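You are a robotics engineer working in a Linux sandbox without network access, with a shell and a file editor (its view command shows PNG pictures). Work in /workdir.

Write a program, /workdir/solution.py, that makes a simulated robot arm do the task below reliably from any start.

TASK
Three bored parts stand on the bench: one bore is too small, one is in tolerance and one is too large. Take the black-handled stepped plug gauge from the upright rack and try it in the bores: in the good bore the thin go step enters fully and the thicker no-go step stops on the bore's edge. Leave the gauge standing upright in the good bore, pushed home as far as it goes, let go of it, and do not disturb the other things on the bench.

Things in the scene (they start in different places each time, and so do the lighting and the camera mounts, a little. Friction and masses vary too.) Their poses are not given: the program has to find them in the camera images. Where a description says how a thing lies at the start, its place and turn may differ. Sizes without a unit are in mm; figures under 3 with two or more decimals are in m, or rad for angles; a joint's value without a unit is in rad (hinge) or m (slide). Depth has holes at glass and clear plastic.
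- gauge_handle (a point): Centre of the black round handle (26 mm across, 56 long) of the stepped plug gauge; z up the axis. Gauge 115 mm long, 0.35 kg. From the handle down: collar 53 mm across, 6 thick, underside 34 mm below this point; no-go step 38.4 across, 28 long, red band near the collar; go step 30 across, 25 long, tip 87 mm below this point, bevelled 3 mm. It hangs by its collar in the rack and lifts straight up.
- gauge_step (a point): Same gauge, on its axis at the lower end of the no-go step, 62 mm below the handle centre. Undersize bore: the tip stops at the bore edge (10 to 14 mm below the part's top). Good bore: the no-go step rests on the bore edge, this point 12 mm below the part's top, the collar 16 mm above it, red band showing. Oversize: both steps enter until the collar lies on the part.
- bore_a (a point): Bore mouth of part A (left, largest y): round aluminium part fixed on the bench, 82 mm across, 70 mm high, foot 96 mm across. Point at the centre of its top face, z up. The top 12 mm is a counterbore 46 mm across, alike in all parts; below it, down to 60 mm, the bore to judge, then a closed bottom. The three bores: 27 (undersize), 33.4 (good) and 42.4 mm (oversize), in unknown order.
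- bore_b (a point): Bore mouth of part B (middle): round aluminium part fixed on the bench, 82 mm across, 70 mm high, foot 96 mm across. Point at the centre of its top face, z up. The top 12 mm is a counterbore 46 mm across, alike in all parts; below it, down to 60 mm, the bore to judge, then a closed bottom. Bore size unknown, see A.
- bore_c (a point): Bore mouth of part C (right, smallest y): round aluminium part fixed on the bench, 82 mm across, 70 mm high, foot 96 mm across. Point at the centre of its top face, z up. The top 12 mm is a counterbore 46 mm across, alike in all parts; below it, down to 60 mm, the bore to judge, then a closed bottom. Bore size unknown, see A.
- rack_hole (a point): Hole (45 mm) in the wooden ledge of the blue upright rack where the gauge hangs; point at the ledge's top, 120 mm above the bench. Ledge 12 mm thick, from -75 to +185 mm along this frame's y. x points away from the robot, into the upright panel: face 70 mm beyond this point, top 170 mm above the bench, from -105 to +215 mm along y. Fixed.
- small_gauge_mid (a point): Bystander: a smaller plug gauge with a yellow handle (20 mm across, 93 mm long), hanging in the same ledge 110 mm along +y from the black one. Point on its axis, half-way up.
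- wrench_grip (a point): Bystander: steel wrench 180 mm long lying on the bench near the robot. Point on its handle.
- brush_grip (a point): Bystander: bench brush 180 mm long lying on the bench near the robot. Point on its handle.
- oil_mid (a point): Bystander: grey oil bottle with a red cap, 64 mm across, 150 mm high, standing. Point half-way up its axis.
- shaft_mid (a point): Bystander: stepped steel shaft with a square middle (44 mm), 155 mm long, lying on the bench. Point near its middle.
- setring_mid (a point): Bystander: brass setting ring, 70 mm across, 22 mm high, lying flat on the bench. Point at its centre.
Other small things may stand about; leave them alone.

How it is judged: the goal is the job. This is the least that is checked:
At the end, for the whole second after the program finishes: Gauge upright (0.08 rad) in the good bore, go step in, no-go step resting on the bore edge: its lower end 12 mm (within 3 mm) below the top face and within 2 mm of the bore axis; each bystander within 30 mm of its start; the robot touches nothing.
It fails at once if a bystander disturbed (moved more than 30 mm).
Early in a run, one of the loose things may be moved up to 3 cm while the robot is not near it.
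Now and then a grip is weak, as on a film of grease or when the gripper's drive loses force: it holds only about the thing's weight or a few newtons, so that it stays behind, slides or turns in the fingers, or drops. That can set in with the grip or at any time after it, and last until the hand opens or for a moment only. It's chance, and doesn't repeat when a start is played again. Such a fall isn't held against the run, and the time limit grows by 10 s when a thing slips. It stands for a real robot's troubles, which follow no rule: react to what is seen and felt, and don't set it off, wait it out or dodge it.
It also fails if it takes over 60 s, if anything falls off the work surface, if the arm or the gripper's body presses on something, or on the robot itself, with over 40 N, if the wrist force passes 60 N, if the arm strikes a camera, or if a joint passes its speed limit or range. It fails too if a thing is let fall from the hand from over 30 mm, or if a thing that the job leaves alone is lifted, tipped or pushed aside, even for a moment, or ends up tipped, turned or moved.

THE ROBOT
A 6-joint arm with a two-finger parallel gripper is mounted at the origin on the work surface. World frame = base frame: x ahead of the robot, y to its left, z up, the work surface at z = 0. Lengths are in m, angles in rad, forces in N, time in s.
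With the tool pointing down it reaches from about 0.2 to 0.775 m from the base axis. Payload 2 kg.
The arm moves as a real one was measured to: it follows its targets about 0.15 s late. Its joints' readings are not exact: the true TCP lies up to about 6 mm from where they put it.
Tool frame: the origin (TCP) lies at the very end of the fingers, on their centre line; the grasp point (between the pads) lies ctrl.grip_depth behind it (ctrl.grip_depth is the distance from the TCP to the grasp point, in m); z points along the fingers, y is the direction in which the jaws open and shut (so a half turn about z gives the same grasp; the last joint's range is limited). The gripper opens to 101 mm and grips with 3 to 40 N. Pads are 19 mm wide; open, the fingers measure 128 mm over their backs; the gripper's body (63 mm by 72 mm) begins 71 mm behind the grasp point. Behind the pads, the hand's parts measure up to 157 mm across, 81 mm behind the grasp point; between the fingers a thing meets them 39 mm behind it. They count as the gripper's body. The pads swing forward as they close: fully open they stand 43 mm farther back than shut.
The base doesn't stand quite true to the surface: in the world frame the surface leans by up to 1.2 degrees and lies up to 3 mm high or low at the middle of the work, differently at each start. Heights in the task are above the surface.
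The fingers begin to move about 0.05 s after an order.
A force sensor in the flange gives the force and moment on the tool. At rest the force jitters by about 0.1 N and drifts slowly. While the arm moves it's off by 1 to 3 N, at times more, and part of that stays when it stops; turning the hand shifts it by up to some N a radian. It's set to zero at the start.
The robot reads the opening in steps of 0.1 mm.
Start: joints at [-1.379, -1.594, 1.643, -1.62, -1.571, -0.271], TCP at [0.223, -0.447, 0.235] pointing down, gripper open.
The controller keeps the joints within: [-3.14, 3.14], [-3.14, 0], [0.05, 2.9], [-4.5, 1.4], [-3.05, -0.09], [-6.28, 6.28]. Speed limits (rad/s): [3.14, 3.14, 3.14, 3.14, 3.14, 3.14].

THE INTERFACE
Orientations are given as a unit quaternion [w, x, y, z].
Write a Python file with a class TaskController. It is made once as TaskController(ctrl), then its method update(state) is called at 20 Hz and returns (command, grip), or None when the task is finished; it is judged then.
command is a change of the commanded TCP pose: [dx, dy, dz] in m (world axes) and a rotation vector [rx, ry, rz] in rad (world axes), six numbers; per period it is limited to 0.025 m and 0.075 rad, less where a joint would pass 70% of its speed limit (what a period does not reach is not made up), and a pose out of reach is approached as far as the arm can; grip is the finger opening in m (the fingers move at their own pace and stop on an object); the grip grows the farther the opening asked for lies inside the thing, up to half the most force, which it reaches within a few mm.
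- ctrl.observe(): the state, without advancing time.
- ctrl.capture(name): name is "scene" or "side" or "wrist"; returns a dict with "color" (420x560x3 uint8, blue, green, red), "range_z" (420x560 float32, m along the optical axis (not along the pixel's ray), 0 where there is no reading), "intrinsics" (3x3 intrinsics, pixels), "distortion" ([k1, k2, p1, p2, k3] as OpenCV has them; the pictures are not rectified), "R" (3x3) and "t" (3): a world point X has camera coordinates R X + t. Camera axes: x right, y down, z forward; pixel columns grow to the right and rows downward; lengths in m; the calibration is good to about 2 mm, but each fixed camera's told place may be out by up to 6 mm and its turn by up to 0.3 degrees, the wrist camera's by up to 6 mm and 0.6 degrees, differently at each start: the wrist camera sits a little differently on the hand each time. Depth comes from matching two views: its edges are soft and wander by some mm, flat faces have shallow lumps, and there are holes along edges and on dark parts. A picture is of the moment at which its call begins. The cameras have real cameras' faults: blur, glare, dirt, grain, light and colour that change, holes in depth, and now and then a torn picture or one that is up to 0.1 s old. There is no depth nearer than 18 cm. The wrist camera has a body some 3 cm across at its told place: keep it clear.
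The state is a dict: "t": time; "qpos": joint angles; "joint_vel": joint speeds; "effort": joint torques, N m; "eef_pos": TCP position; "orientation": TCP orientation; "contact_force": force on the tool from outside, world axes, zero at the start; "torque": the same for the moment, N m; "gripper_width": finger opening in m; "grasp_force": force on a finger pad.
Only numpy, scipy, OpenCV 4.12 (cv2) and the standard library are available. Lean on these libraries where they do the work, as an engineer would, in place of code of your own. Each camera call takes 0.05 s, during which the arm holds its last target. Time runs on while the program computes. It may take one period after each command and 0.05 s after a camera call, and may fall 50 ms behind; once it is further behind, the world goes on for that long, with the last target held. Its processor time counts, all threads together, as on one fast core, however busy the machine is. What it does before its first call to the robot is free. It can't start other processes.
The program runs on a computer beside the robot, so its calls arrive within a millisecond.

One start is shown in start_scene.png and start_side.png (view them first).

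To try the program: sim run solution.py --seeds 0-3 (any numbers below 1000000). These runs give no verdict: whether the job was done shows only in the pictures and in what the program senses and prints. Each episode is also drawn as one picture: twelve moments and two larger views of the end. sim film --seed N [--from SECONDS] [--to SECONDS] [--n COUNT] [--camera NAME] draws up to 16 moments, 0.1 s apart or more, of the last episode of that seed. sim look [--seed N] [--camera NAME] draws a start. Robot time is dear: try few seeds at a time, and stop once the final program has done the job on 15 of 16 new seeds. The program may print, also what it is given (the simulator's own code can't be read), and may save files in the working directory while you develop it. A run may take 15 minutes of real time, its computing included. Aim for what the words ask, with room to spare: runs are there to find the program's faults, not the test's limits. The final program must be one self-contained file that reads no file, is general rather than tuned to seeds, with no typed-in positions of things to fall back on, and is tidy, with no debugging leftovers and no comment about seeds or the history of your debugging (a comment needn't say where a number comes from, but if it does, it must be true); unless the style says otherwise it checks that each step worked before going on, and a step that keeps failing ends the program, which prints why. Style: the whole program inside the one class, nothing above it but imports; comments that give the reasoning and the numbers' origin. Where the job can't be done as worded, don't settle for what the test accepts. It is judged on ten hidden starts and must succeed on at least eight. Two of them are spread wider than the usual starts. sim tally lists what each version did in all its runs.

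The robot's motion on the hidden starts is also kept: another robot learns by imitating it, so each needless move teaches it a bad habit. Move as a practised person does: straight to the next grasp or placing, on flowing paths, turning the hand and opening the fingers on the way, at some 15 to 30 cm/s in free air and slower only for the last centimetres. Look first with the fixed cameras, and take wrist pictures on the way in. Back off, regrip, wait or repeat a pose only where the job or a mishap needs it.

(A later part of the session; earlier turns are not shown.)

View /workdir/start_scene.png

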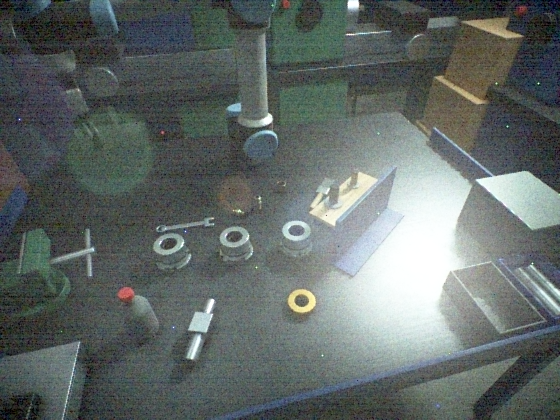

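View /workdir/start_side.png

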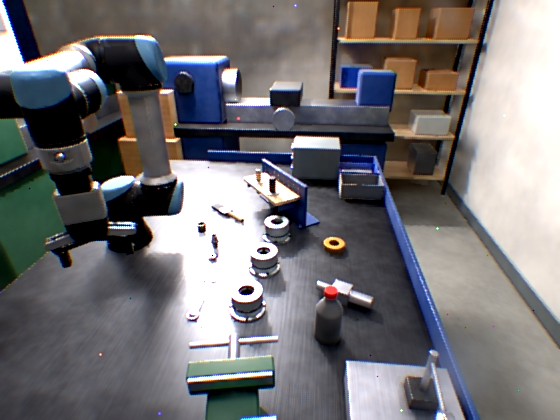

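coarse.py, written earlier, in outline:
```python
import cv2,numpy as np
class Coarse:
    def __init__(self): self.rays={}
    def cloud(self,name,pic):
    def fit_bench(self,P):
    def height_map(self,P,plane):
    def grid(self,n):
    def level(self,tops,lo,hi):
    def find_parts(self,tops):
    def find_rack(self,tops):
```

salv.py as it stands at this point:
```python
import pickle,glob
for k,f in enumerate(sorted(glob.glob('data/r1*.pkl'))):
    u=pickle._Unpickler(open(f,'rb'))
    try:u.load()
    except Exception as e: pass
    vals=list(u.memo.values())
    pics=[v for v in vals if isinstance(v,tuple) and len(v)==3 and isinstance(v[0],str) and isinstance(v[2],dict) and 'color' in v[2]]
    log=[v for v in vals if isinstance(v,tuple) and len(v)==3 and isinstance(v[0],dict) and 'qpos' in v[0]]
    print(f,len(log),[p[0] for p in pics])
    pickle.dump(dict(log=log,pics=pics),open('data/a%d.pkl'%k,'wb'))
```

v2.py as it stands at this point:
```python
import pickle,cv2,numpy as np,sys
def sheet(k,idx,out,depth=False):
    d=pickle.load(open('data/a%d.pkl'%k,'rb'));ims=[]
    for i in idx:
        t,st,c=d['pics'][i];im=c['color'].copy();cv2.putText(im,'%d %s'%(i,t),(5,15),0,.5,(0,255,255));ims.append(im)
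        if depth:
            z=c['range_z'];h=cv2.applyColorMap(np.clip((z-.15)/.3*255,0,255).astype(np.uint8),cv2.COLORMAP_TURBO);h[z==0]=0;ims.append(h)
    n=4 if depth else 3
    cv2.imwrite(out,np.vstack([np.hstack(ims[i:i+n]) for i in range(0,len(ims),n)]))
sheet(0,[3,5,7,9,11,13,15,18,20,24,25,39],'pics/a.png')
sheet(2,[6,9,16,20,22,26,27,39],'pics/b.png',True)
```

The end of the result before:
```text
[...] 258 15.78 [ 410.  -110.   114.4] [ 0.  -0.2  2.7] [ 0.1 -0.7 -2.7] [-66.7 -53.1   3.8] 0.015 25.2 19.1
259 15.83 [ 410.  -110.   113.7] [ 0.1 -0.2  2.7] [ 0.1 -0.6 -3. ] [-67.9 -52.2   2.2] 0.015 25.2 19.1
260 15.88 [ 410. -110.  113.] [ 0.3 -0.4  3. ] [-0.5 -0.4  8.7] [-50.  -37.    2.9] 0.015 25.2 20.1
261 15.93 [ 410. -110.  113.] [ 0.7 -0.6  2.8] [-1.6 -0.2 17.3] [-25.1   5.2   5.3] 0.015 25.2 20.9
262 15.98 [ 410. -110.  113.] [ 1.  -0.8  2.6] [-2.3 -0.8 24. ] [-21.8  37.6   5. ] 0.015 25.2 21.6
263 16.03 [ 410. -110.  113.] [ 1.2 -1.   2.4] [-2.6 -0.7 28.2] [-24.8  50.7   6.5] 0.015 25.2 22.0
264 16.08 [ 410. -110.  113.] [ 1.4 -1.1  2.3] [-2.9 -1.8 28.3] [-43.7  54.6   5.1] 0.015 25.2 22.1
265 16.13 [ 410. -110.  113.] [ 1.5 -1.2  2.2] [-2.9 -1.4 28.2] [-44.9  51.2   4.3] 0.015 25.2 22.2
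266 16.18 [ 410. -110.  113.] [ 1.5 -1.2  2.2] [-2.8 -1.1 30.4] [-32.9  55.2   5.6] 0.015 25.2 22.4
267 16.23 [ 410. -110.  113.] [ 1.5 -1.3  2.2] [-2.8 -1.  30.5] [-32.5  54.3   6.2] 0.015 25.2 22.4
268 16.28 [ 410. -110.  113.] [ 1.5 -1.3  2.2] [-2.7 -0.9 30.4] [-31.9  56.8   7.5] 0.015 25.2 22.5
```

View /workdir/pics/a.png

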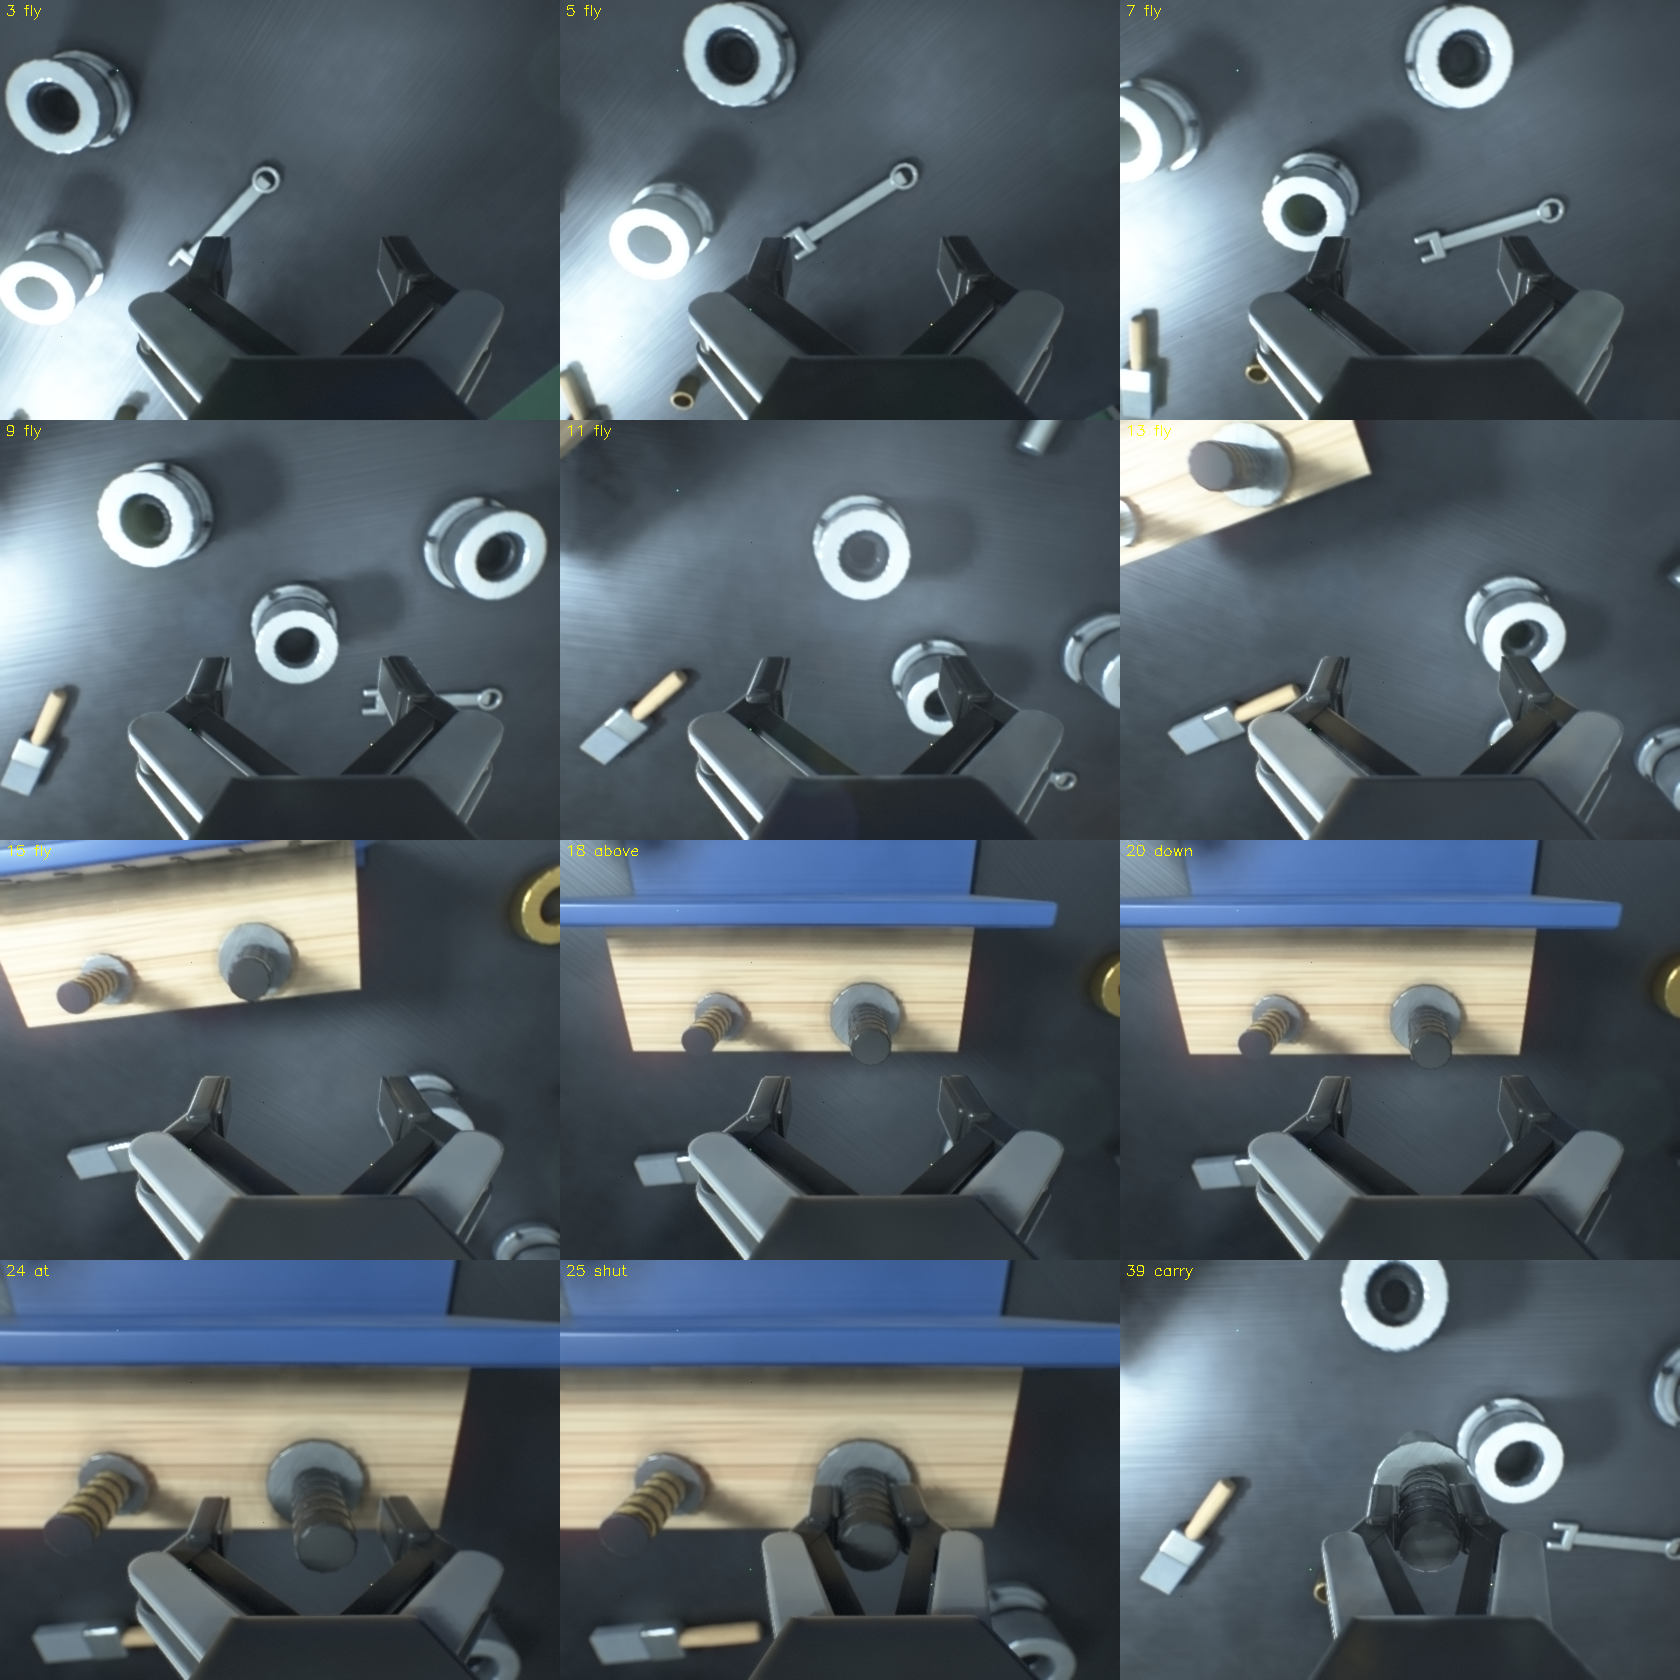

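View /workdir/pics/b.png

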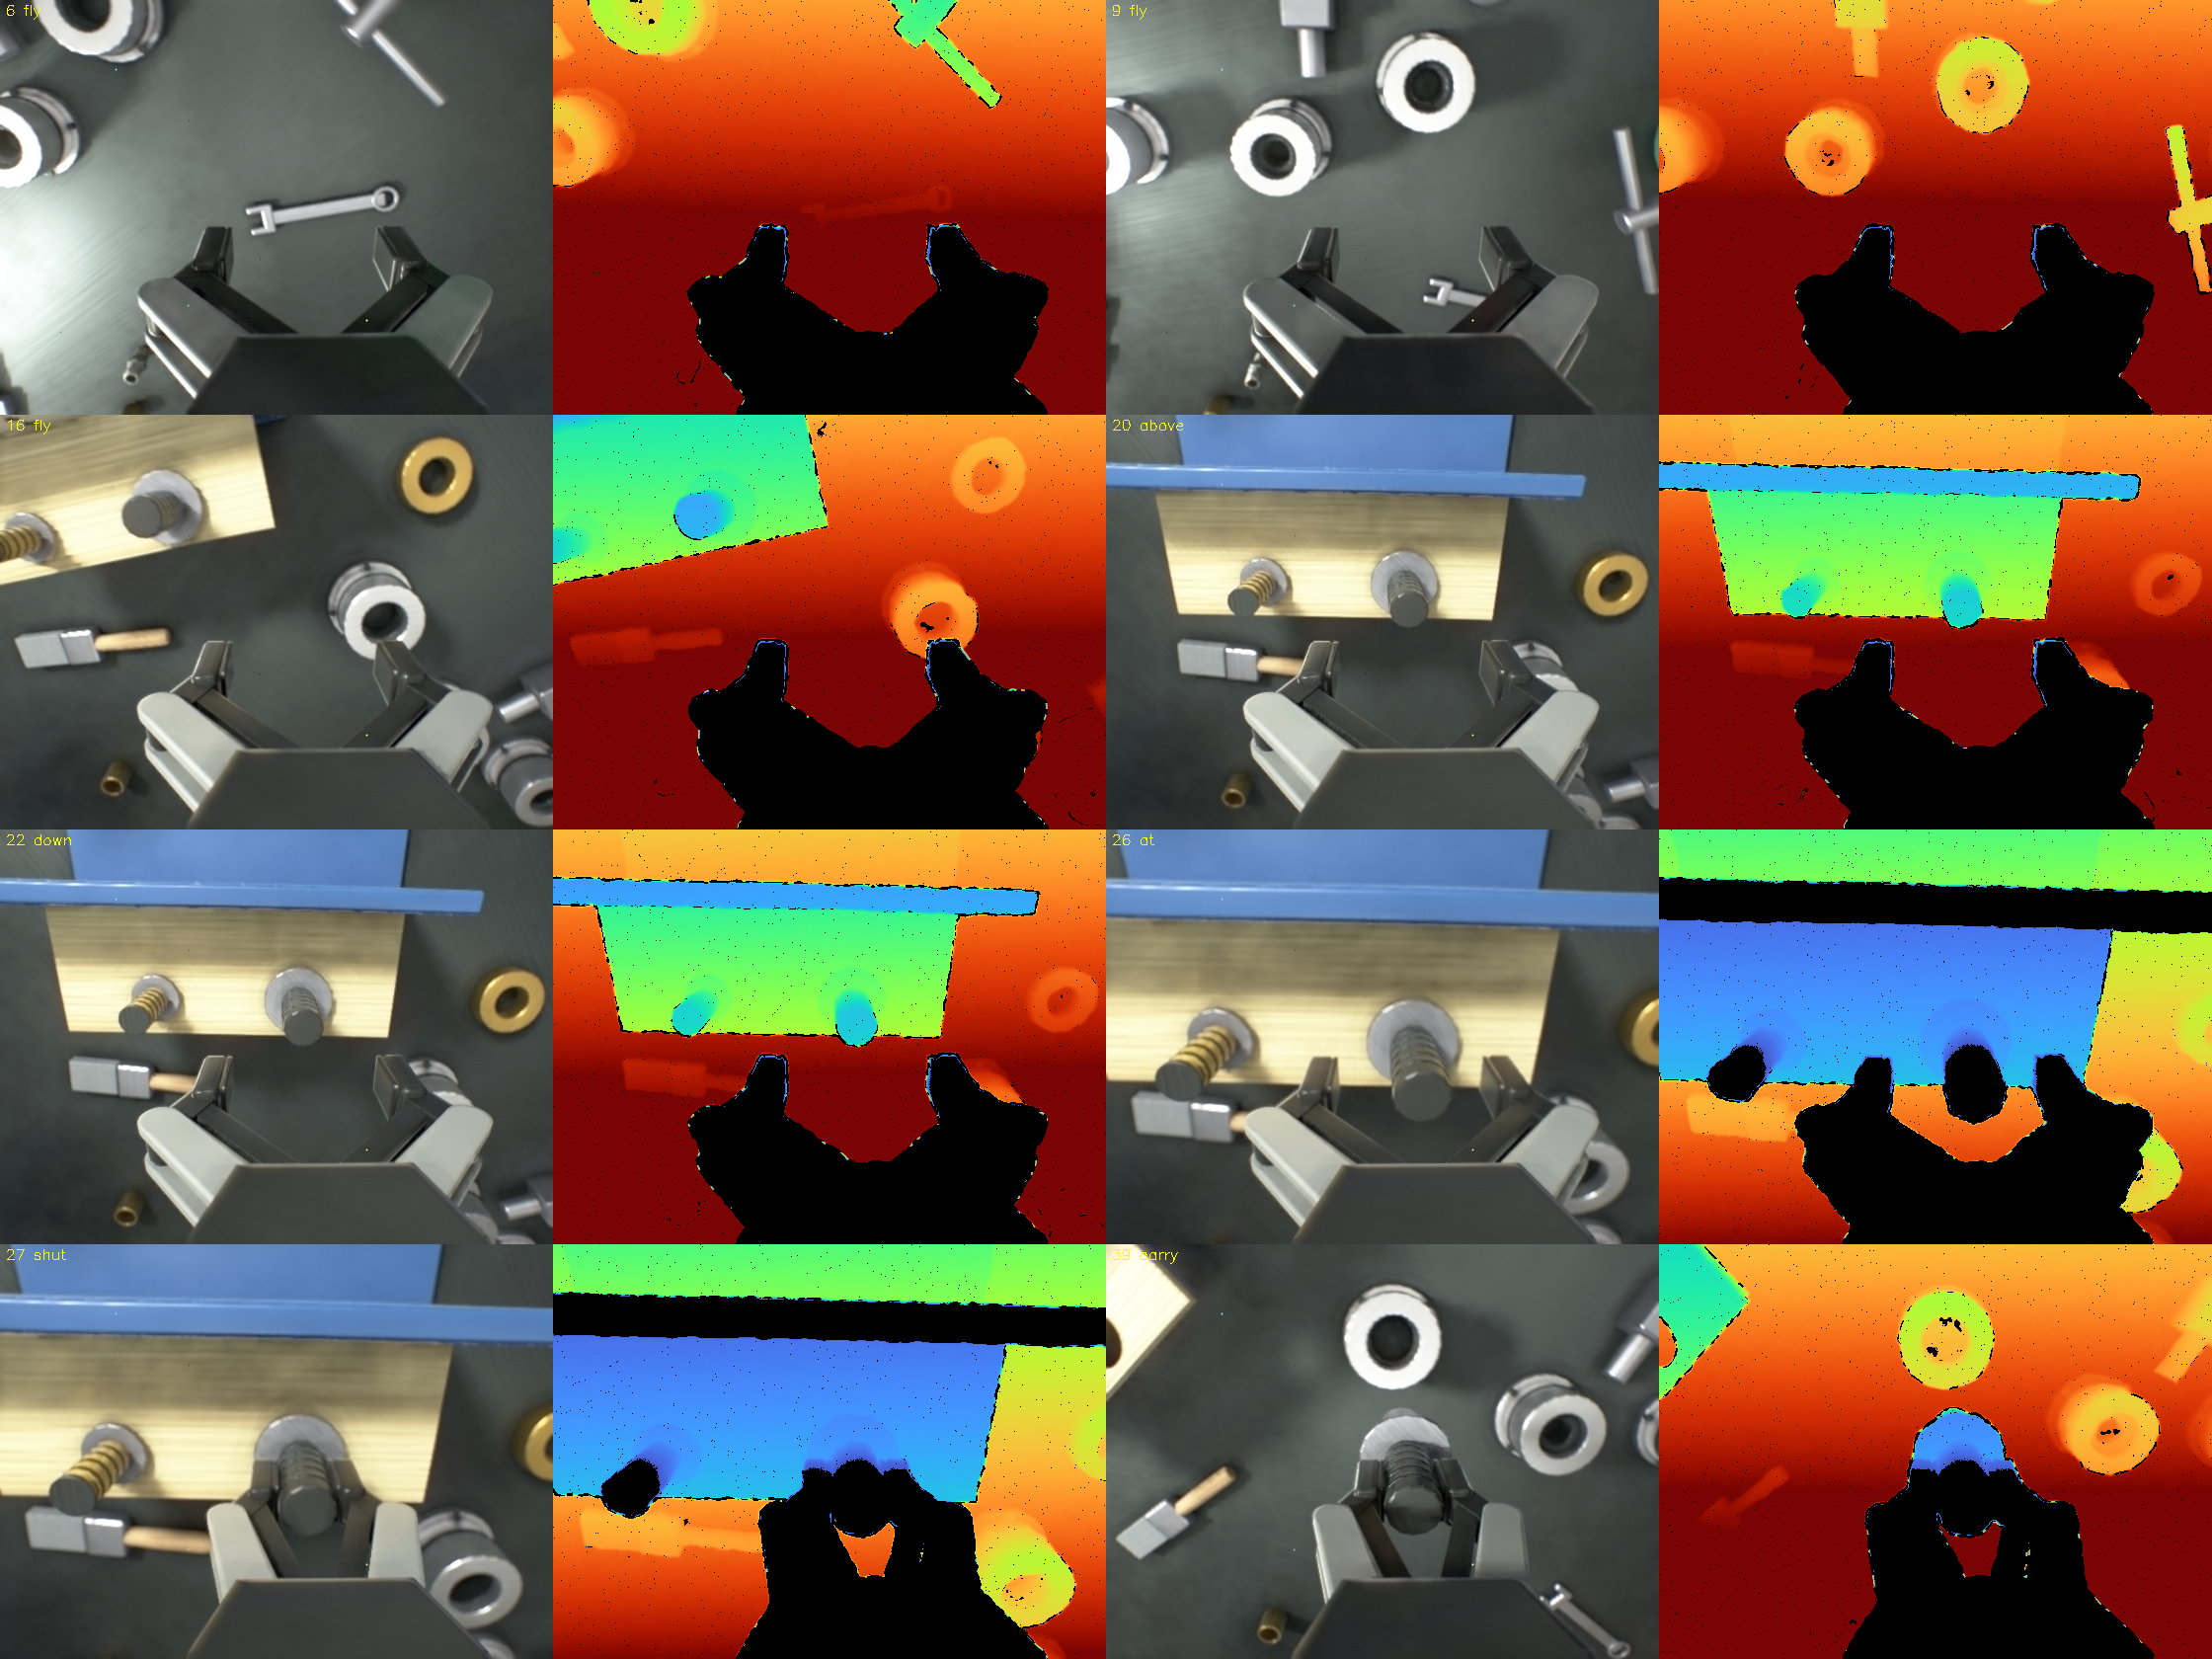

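```bash
cd /workdir; cat > v3.py <<'E'
import pickle,cv2,numpy as np
from coarse import Coarse
np.set_printoptions(precision=1,suppress=True,linewidth=170)
C=Coarse();rows=[]
for k in range(4):
    d=pickle.load(open('data/a%d.pkl'%k,'rb'));tiles=[]
    for i,(tag,st,c) in enumerate(d['pics']):
        if tag not in('fly','carry'):continue
        P=C.cloud('wrist',c);w=C.fit_bench(P);top=C.height_map(P,w)
        cam=-c['R'].T@c['t']
        for s,xy in C.find_parts([top])[:3]:
            if s<.85:continue
            h=P[:,2]-P[:,:2]@w[:2]-w[2]
            for _ in range(3):
                r=np.linalg.norm(P[:,:2]-xy,axis=1);m=(r<.05)&(abs(h-.07)<.004)
                xy=P[m,:2].mean(0)
            h0=np.median(h[m]);ang=np.degrees(np.arctan2(np.linalg.norm(cam[:2]-xy),cam[2]-.07))
            # image of heights warped on the top plane
            g=(np.mgrid[0:120,0:120]-59.5)*.0008
            X=np.c_[g[0].ravel()+xy[0],g[1].ravel()+xy[1],np.full(14400,xy@w[:2]+w[2]+h0)]
            uv=cv2.projectPoints(X,cv2.Rodrigues(c['R'])[0],c['t'],c['intrinsics'],np.array(c['distortion']))[0].reshape(120,120,2).astype(np.float32)
            H=np.full(420*560,-1,np.float32);H[c['range_z'].ravel()>0]=h
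            H=cv2.remap(H.reshape(420,560),uv,None,0,borderValue=-1)
            t=cv2.applyColorMap(np.clip((H-h0+.05)/.055*255,0,255).astype(np.uint8),cv2.COLORMAP_TURBO);t[H<-.5]=0
            t=np.vstack([t,cv2.remap(c['color'],uv,None,1)]);cv2.putText(t,'%d y%.2f %d'%(i,xy[1],ang),(2,12),0,.4,(0,255,255))
            tiles.append((xy[1],t))
            print(k,i,xy*1e3,round(h0*1e3,1),round(ang),w*1e3)
    tiles=[t for _,t in sorted(tiles,key=lambda a:a[0])];tiles=[tiles[j] for j in np.linspace(0,len(tiles)-1,14).astype(int)]
    rows.append(np.hstack(tiles))
cv2.imwrite('pics/a.png',np.vstack(rows))
E
python3 v3.py
```

View /workdir/pics/a.png

```text
0 2 [ 407.1 -123.2] 69.3 49 [ 5.8 17.   1.1]
0 2 [ 460.1 -322.6] 69.5 35 [ 5.8 17.   1.1]
0 3 [ 471.  -318.4] 69.7 31 [ 5.9 16.6  1. ]
0 3 [ 412.3 -121.8] 69.4 47 [ 5.9 16.6  1. ]
0 4 [ 413.1 -121.9] 69.5 43 [ 5.6 16.3  1.1]
0 4 [ 471.8 -318.3] 69.7 24 [ 5.6 16.3  1.1]
0 5 [ 414.  -121.2] 69.6 38 [ 5.5 15.9  1.1]
0 5 [ 472.8 -317.3] 69.7 15 [ 5.5 15.9  1.1]
0 6 [ 415.5 -120.3] 69.5 32 [ 5.6 15.4  1.1]
0 6 [ 473.2 -315.6] 69.7 3 [ 5.6 15.4  1.1]
0 7 [ 475.3 -314.8] 69.6 9 [ 5.7 14.9  1. ]
0 7 [ 418.7 -118.8] 69.6 27 [ 5.7 14.9  1. ]
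0 8 [ 476.1 -313.9] 69.7 21 [ 5.7 14.4  1.1]
0 8 [559.7  -9.1] 69.7 30 [ 5.7 14.4  1.1]
0 8 [ 419.  -120.8] 69.5 24 [ 5.7 14.4  1.1]
0 9 [ 476.6 -312.8] 69.6 32 [ 6.1 13.8  1. ]
0 9 [560.7  -7.8] 69.7 20 [ 6.1 13.8  1. ]
0 9 [ 418.3 -116.5] 69.5 25 [ 6.1 13.8  1. ]
0 10 [560.8  -6. ] 69.7 11 [ 6.5 13.3  1. ]
0 10 [ 419.1 -112.6] 69.4 30 [ 6.5 13.3  1. ]
0 11 [561.1  -4. ] 69.6 12 [ 6.9 13.   0.9]
0 12 [562.   -2.4] 69.6 21 [ 7.3 12.6  1. ]
0 33 [568.1  -4.3] 69.4 42 [ 9.1 12.1  0.6]
0 34 [562.1  -0.7] 69.4 38 [ 8.6 12.2  0.7]
0 35 [562.  -1.] 69.5 33 [ 8.1 12.5  0.8]
0 36 [561.5  -1.7] 69.6 26 [ 7.5 12.7  1. ]
0 36 [ 422.1 -116.2] 69.3 45 [ 7.5 12.7  1. ]
0 37 [561.2  -3. ] 69.6 17 [ 7.1 13.1  1. ]
0 37 [ 422.8 -116.3] 69.4 40 [ 7.1 13.1  1. ]
0 38 [561.5  -3.7] 69.6 8 [ 6.7 13.4  1. ]
0 38 [ 418.6 -113.5] 69.5 34 [ 6.7 13.4  1. ]
0 39 [ 418.7 -114.4] 69.5 28 [ 6.5 13.7  1. ]
0 39 [551.7  -5.3] 69.6 1 [ 6.5 13.7  1. ]
1 2 [ 474.6 -361.2] 69.7 33 [-0.6 12.1 -4.3]
1 3 [ 479.1 -360.7] 69.7 29 [-0.4 12.2 -4.2]
1 4 [ 479.8 -359.3] 69.7 21 [ 0.  12.2 -4.3]
1 4 [ 480.4 -170.2] 69.6 41 [ 0.  12.2 -4.3]
1 5 [ 481.3 -358.4] 69.8 12 [ 0.6 12.5 -4.3]
1 5 [ 482.8 -169.2] 69.5 36 [ 0.6 12.5 -4.3]
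1 6 [ 483.  -356.6] 69.7 3 [ 1.  12.5 -4.4]
1 6 [ 484.4 -167.5] 69.5 31 [ 1.  12.5 -4.4]
1 7 [ 484.4 -354.8] 69.7 11 [ 1.4 13.  -4.4]
1 7 [ 485.7 -166.2] 69.5 25 [ 1.4 13.  -4.4]
1 8 [ 485.3 -352.9] 69.8 22 [ 2.1 13.2 -4.6]
1 8 [578.4 -31.2] 69.6 34 [ 2.1 13.2 -4.6]
1 8 [ 488.6 -165.7] 69.6 21 [ 2.1 13.2 -4.6]
1 9 [ 485.7 -351.4] 69.6 32 [ 2.6 13.5 -4.7]
1 9 [579.6 -29.8] 69.6 26 [ 2.6 13.5 -4.7]
1 9 [ 487.4 -162.4] 69.6 22 [ 2.6 13.5 -4.7]
1 10 [579.6 -28. ] 69.7 20 [ 2.8 13.7 -4.7]
1 10 [ 487.6 -160.4] 69.6 25 [ 2.8 13.7 -4.7]
1 10 [ 485.8 -343.8] 69.6 38 [ 2.8 13.7 -4.7]
1 11 [580.4 -25.7] 69.7 15 [ 3.4 14.2 -4.9]
1 12 [580.9 -23.7] 69.7 19 [ 3.6 14.6 -5. ]
1 13 [583.5 -19.6] 69.7 26 [ 4.  15.2 -5.2]
1 16 [ 489.6 -153.3] 69.6 54 [ 4.9 16.5 -5.8]
1 30 [578.5 -16.2] 69.7 44 [ 8.2 19.  -7.6]
1 31 [577.9 -17.3] 69.6 44 [ 6.4 17.6 -6.6]
1 32 [579.3 -16.8] 69.5 42 [ 4.9 16.1 -5.6]
1 32 [ 487.1 -152.2] 69.2 54 [ 4.9 16.1 -5.6]
1 33 [579.5 -18.3] 69.6 39 [ 4.7 16.  -5.5]
1 33 [ 487.5 -151.2] 69.4 52 [ 4.7 16.  -5.5]
1 34 [ 487.4 -153.4] 69.4 50 [ 4.6 15.8 -5.3]
1 34 [579.7 -19.8] 69.6 35 [ 4.6 15.8 -5.3]
1 35 [579.6 -20.7] 69.6 30 [ 4.3 15.3 -5.1]
1 35 [ 487.6 -153.6] 69.4 47 [ 4.3 15.3 -5.1]
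1 36 [ 487.  -155.5] 69.5 42 [ 4.1 15.  -4.9]
1 36 [580.1 -21.7] 69.7 21 [ 4.1 15.  -4.9]
1 37 [ 488.  -155.9] 69.5 36 [ 3.8 14.6 -4.8]
1 38 [ 487.7 -157.7] 69.6 32 [ 3.6 14.3 -4.7]
1 39 [579.2 -27.2] 69.7 9 [ 3.3 13.9 -4.6]
1 39 [ 487.4 -159.2] 69.5 24 [ 3.3 13.9 -4.6]
2 7 [ 612.7 -157. ] 69.8 34 [-10.8  -2.8   4.9]
2 8 [ 613.8 -156. ] 69.8 27 [-11.1  -2.8   4.9]
2 8 [ 644.6 -312.4] 70.0 3 [-11.1  -2.8   4.9]
2 9 [ 614.2 -155.3] 69.7 22 [-11.4  -2.9   5. ]
2 9 [ 645.7 -312. ] 70.0 8 [-11.4  -2.9   5. ]
2 10 [ 646.2 -310.3] 69.9 19 [-11.5  -3.2   5. ]
2 10 [ 614.8 -154. ] 69.7 19 [-11.5  -3.2   5. ]
2 10 [654.6  20.1] 69.8 35 [-11.5  -3.2   5. ]
2 11 [ 646.3 -309.4] 69.8 29 [-11.5  -3.5   4.9]
2 11 [656.   24.9] 69.8 29 [-11.5  -3.5   4.9]
2 11 [ 615.7 -153. ] 69.8 19 [-11.5  -3.5   4.9]
2 12 [ 646.9 -309.3] 69.9 37 [-11.8  -3.7   5. ]
2 12 [656.2  25.6] 69.9 20 [-11.8  -3.7   5. ]
2 12 [ 616.1 -151.5] 69.9 23 [-11.8  -3.7   5. ]
2 13 [656.5  26.7] 69.8 13 [-11.9  -3.8   5.1]
2 13 [ 647.6 -308.3] 69.8 43 [-11.9  -3.8   5.1]
2 14 [656.   28.8] 70.0 14 [-12.1  -4.2   5.3]
2 15 [656.2  29.3] 69.9 21 [-12.   -4.3   5.3]
2 34 [663.3  30.7] 69.7 39 [-11.7  -4.3   5.3]
2 35 [ 614.5 -147.9] 69.5 52 [-11.8  -4.2   5.3]
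2 35 [656.9  31.1] 69.8 36 [-11.8  -4.2   5.3]
2 36 [655.9  30.1] 69.8 30 [-11.8  -3.9   5.3]
2 36 [ 615.8 -147.2] 69.7 48 [-11.8  -3.9   5.3]
2 37 [ 615.  -148.6] 69.7 44 [-12.   -3.6   5.3]
2 37 [656.1  29.7] 69.9 23 [-12.   -3.6   5.3]
2 38 [ 615.7 -149.4] 69.9 39 [-11.9  -3.1   5.2]
2 38 [656.5  28.7] 70.0 14 [-11.9  -3.1   5.2]
2 39 [ 615.7 -150. ] 69.8 33 [-11.7  -2.9   5.1]
3 5 [ 552.7 -345.7] 69.8 24 [-12.    4.8  14.4]
3 6 [ 553.6 -345.1] 69.8 15 [-11.8   4.9  14.2]
3 7 [ 554.5 -344.1] 69.7 6 [-11.9   5.4  14.2]
3 8 [ 554.9 -343.6] 69.9 7 [-12.    5.6  14.1]
3 8 [ 625.6 -107.2] 69.8 35 [-12.    5.6  14.1]
3 9 [ 556.5 -342.4] 69.8 19 [-12.2   5.9  14. ]
3 9 [ 626.7 -107. ] 69.7 27 [-12.2   5.9  14. ]
3 9 [496.3 149. ] 69.7 53 [-12.2   5.9  14. ]
3 10 [ 556.8 -341.8] 69.6 28 [-12.2   6.   14. ]
3 10 [499.2 151.8] 69.8 51 [-12.2   6.   14. ]
3 10 [ 627.6 -106.1] 69.8 21 [-12.2   6.   14. ]
3 11 [ 557.6 -340.3] 69.7 35 [-12.5   6.   13.9]
3 11 [499.7 152.5] 69.7 47 [-12.5   6.   13.9]
3 11 [ 628.2 -105.1] 69.8 16 [-12.5   6.   13.9]
3 12 [ 628.4 -103.5] 69.7 15 [-12.8   6.2  14. ]
3 12 [500.6 154.6] 69.8 44 [-12.8   6.2  14. ]
3 13 [ 629.  -102.2] 69.8 22 [-13.3   6.5  14.1]
3 14 [ 628.8 -100.9] 69.9 29 [-13.4   6.5  14. ]
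3 15 [627.9 -98.3] 69.7 36 [-13.7   6.6  14. ]
3 16 [501.2 157.7] 69.8 30 [-13.9   6.7  14. ]
3 17 [501.8 158.9] 69.8 31 [-14.2   6.9  13.9]
3 39 [ 628.8 -101.3] 69.8 33 [-13.5   6.5  14.1]
```

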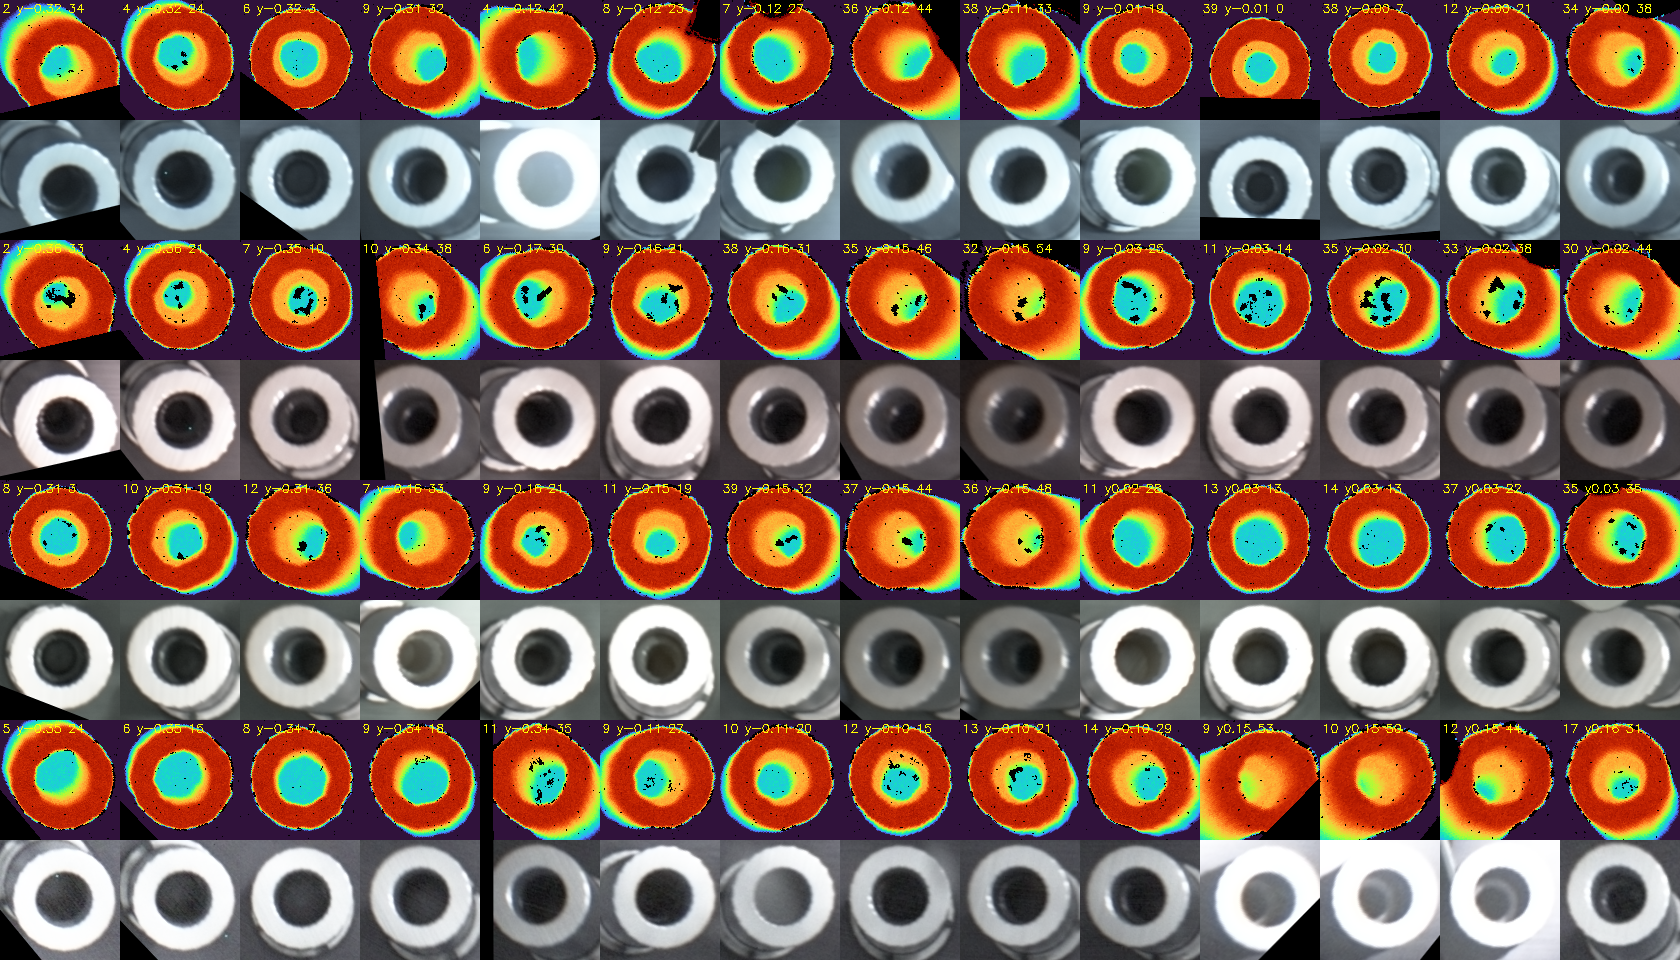

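```bash
cd /workdir; cat > v4.py <<'E'
import pickle,cv2,numpy as np
from coarse import Coarse
from scipy.spatial.transform import Rotation as Ro
import matplotlib; matplotlib.use('Agg'); import matplotlib.pyplot as pl
C=Coarse()
fig,ax=pl.subplots(4,5,figsize=(22,17))
for k in range(4):
    d=pickle.load(open('data/a%d.pkl'%k,'rb'))
    tags=[p[0] for p in d['pics']]
    for j,i in enumerate([tags.index('above')+3,len(tags)-3]):
        tag,st,c=d['pics'][i]
        P=(C.cloud('wrist',c)-st['eef_pos'])@Ro.from_quat(st['orientation'],scalar_first=True).as_matrix()*1e3
        P=P[(abs(P[:,0])<50)&(abs(P[:,1])<55)&(P[:,2]<(80 if j else 110))]
        ax[k,2*j].scatter(P[:,1],P[:,0],c=P[:,2],s=3,cmap='turbo');ax[k,2*j].axis('equal');ax[k,2*j].grid()
        m=abs(P[:,1])<8;ax[k,2*j+1].scatter(P[m,0],-P[m,2],s=2);ax[k,2*j+1].axis('equal');ax[k,2*j+1].grid()
    ax[k,4].imshow(c['color'][140:330,220:410,::-1])
pl.tight_layout();pl.savefig('pics/a.png',dpi=80)
E
python3 v4.py
```

View /workdir/pics/a.png

```text
Traceback (most recent call last):
  File "/workdir/v4.py", line 4, in <module>
    import matplotlib; matplotlib.use('Agg'); import matplotlib.pyplot as pl
    ^^^^^^^^^^^^^^^^^
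ModuleNotFoundError: No module named 'matplotlib'
```

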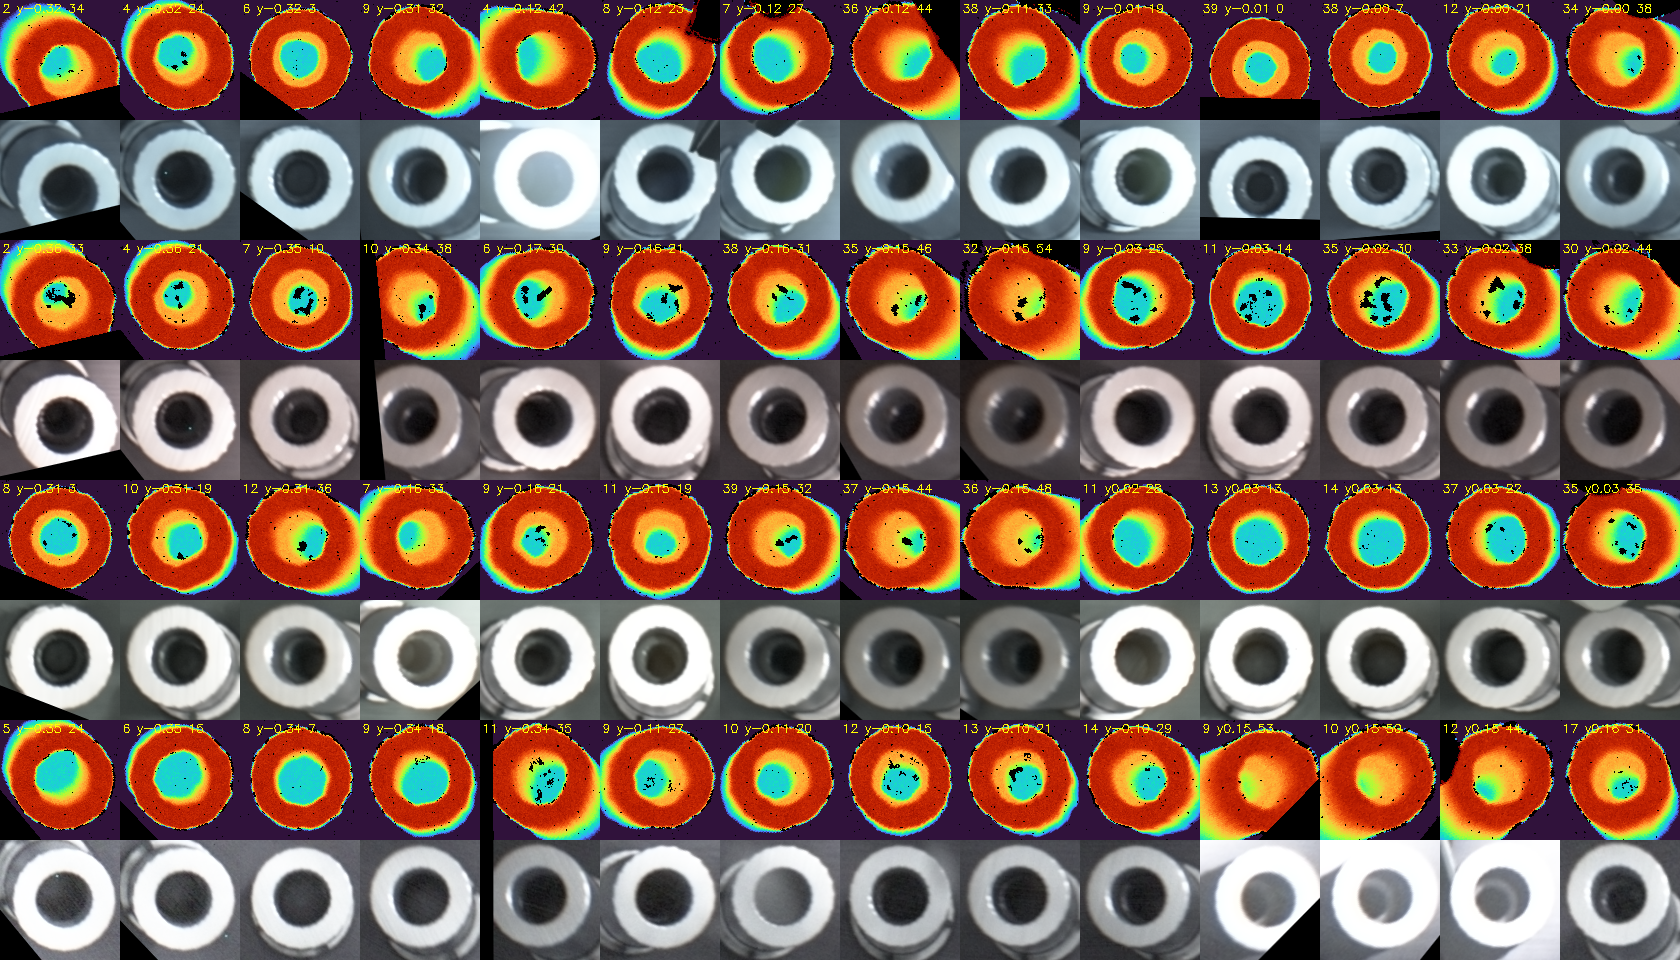

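```bash
cd /workdir; cat > v4.py <<'E'
import pickle,cv2,numpy as np
from coarse import Coarse
from scipy.spatial.transform import Rotation as Ro
C=Coarse()
def sc(u,v,c,v0=0):
    im=np.full((400,400,3),255,np.uint8)
    for g in range(0,400,40): im[g,:]=210;im[:,g]=210
    im[200,:]=100;im[:,200]=100
    col=cv2.applyColorMap(np.clip(c*255,0,255).astype(np.uint8)[:,None],cv2.COLORMAP_TURBO)[:,0]
    i=(200+(v-v0)*4).astype(int);j=(200+u*4).astype(int);m=(i>0)&(i<399)&(j>0)&(j<399)
    for a in(0,1):
        for b in (0,1): im[i[m]+a,j[m]+b]=col[m]
    return im
if __name__=='__main__':
  rows=[]
  for k in range(4):
    d=pickle.load(open('data/a%d.pkl'%k,'rb'));r=[]
    tags=[p[0] for p in d['pics']]
    for j,i in enumerate([tags.index('above'),len(tags)-3]):
        tag,st,c=d['pics'][i]
        P=(C.cloud('wrist',c)-st['eef_pos'])@Ro.from_quat(st['orientation'],scalar_first=True).as_matrix()*1e3
        P=P[(abs(P[:,0])<50)&(abs(P[:,1])<55)&(P[:,2]<(80 if j else 110))]
        r.append(sc(P[:,1],-P[:,0],(P[:,2]+15)/50 if j else (P[:,2]-30)/80))
        m=abs(P[:,1])<8;r.append(sc(P[m,0],P[m,2],P[m,1]/16+.5,30 if j else 70))
    r.append(cv2.resize(c['color'][140:330,220:410],(400,400)));rows.append(np.hstack(r))
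  cv2.imwrite('pics/a.png',np.vstack(rows))
E
python3 v4.py
```

View /workdir/pics/a.png

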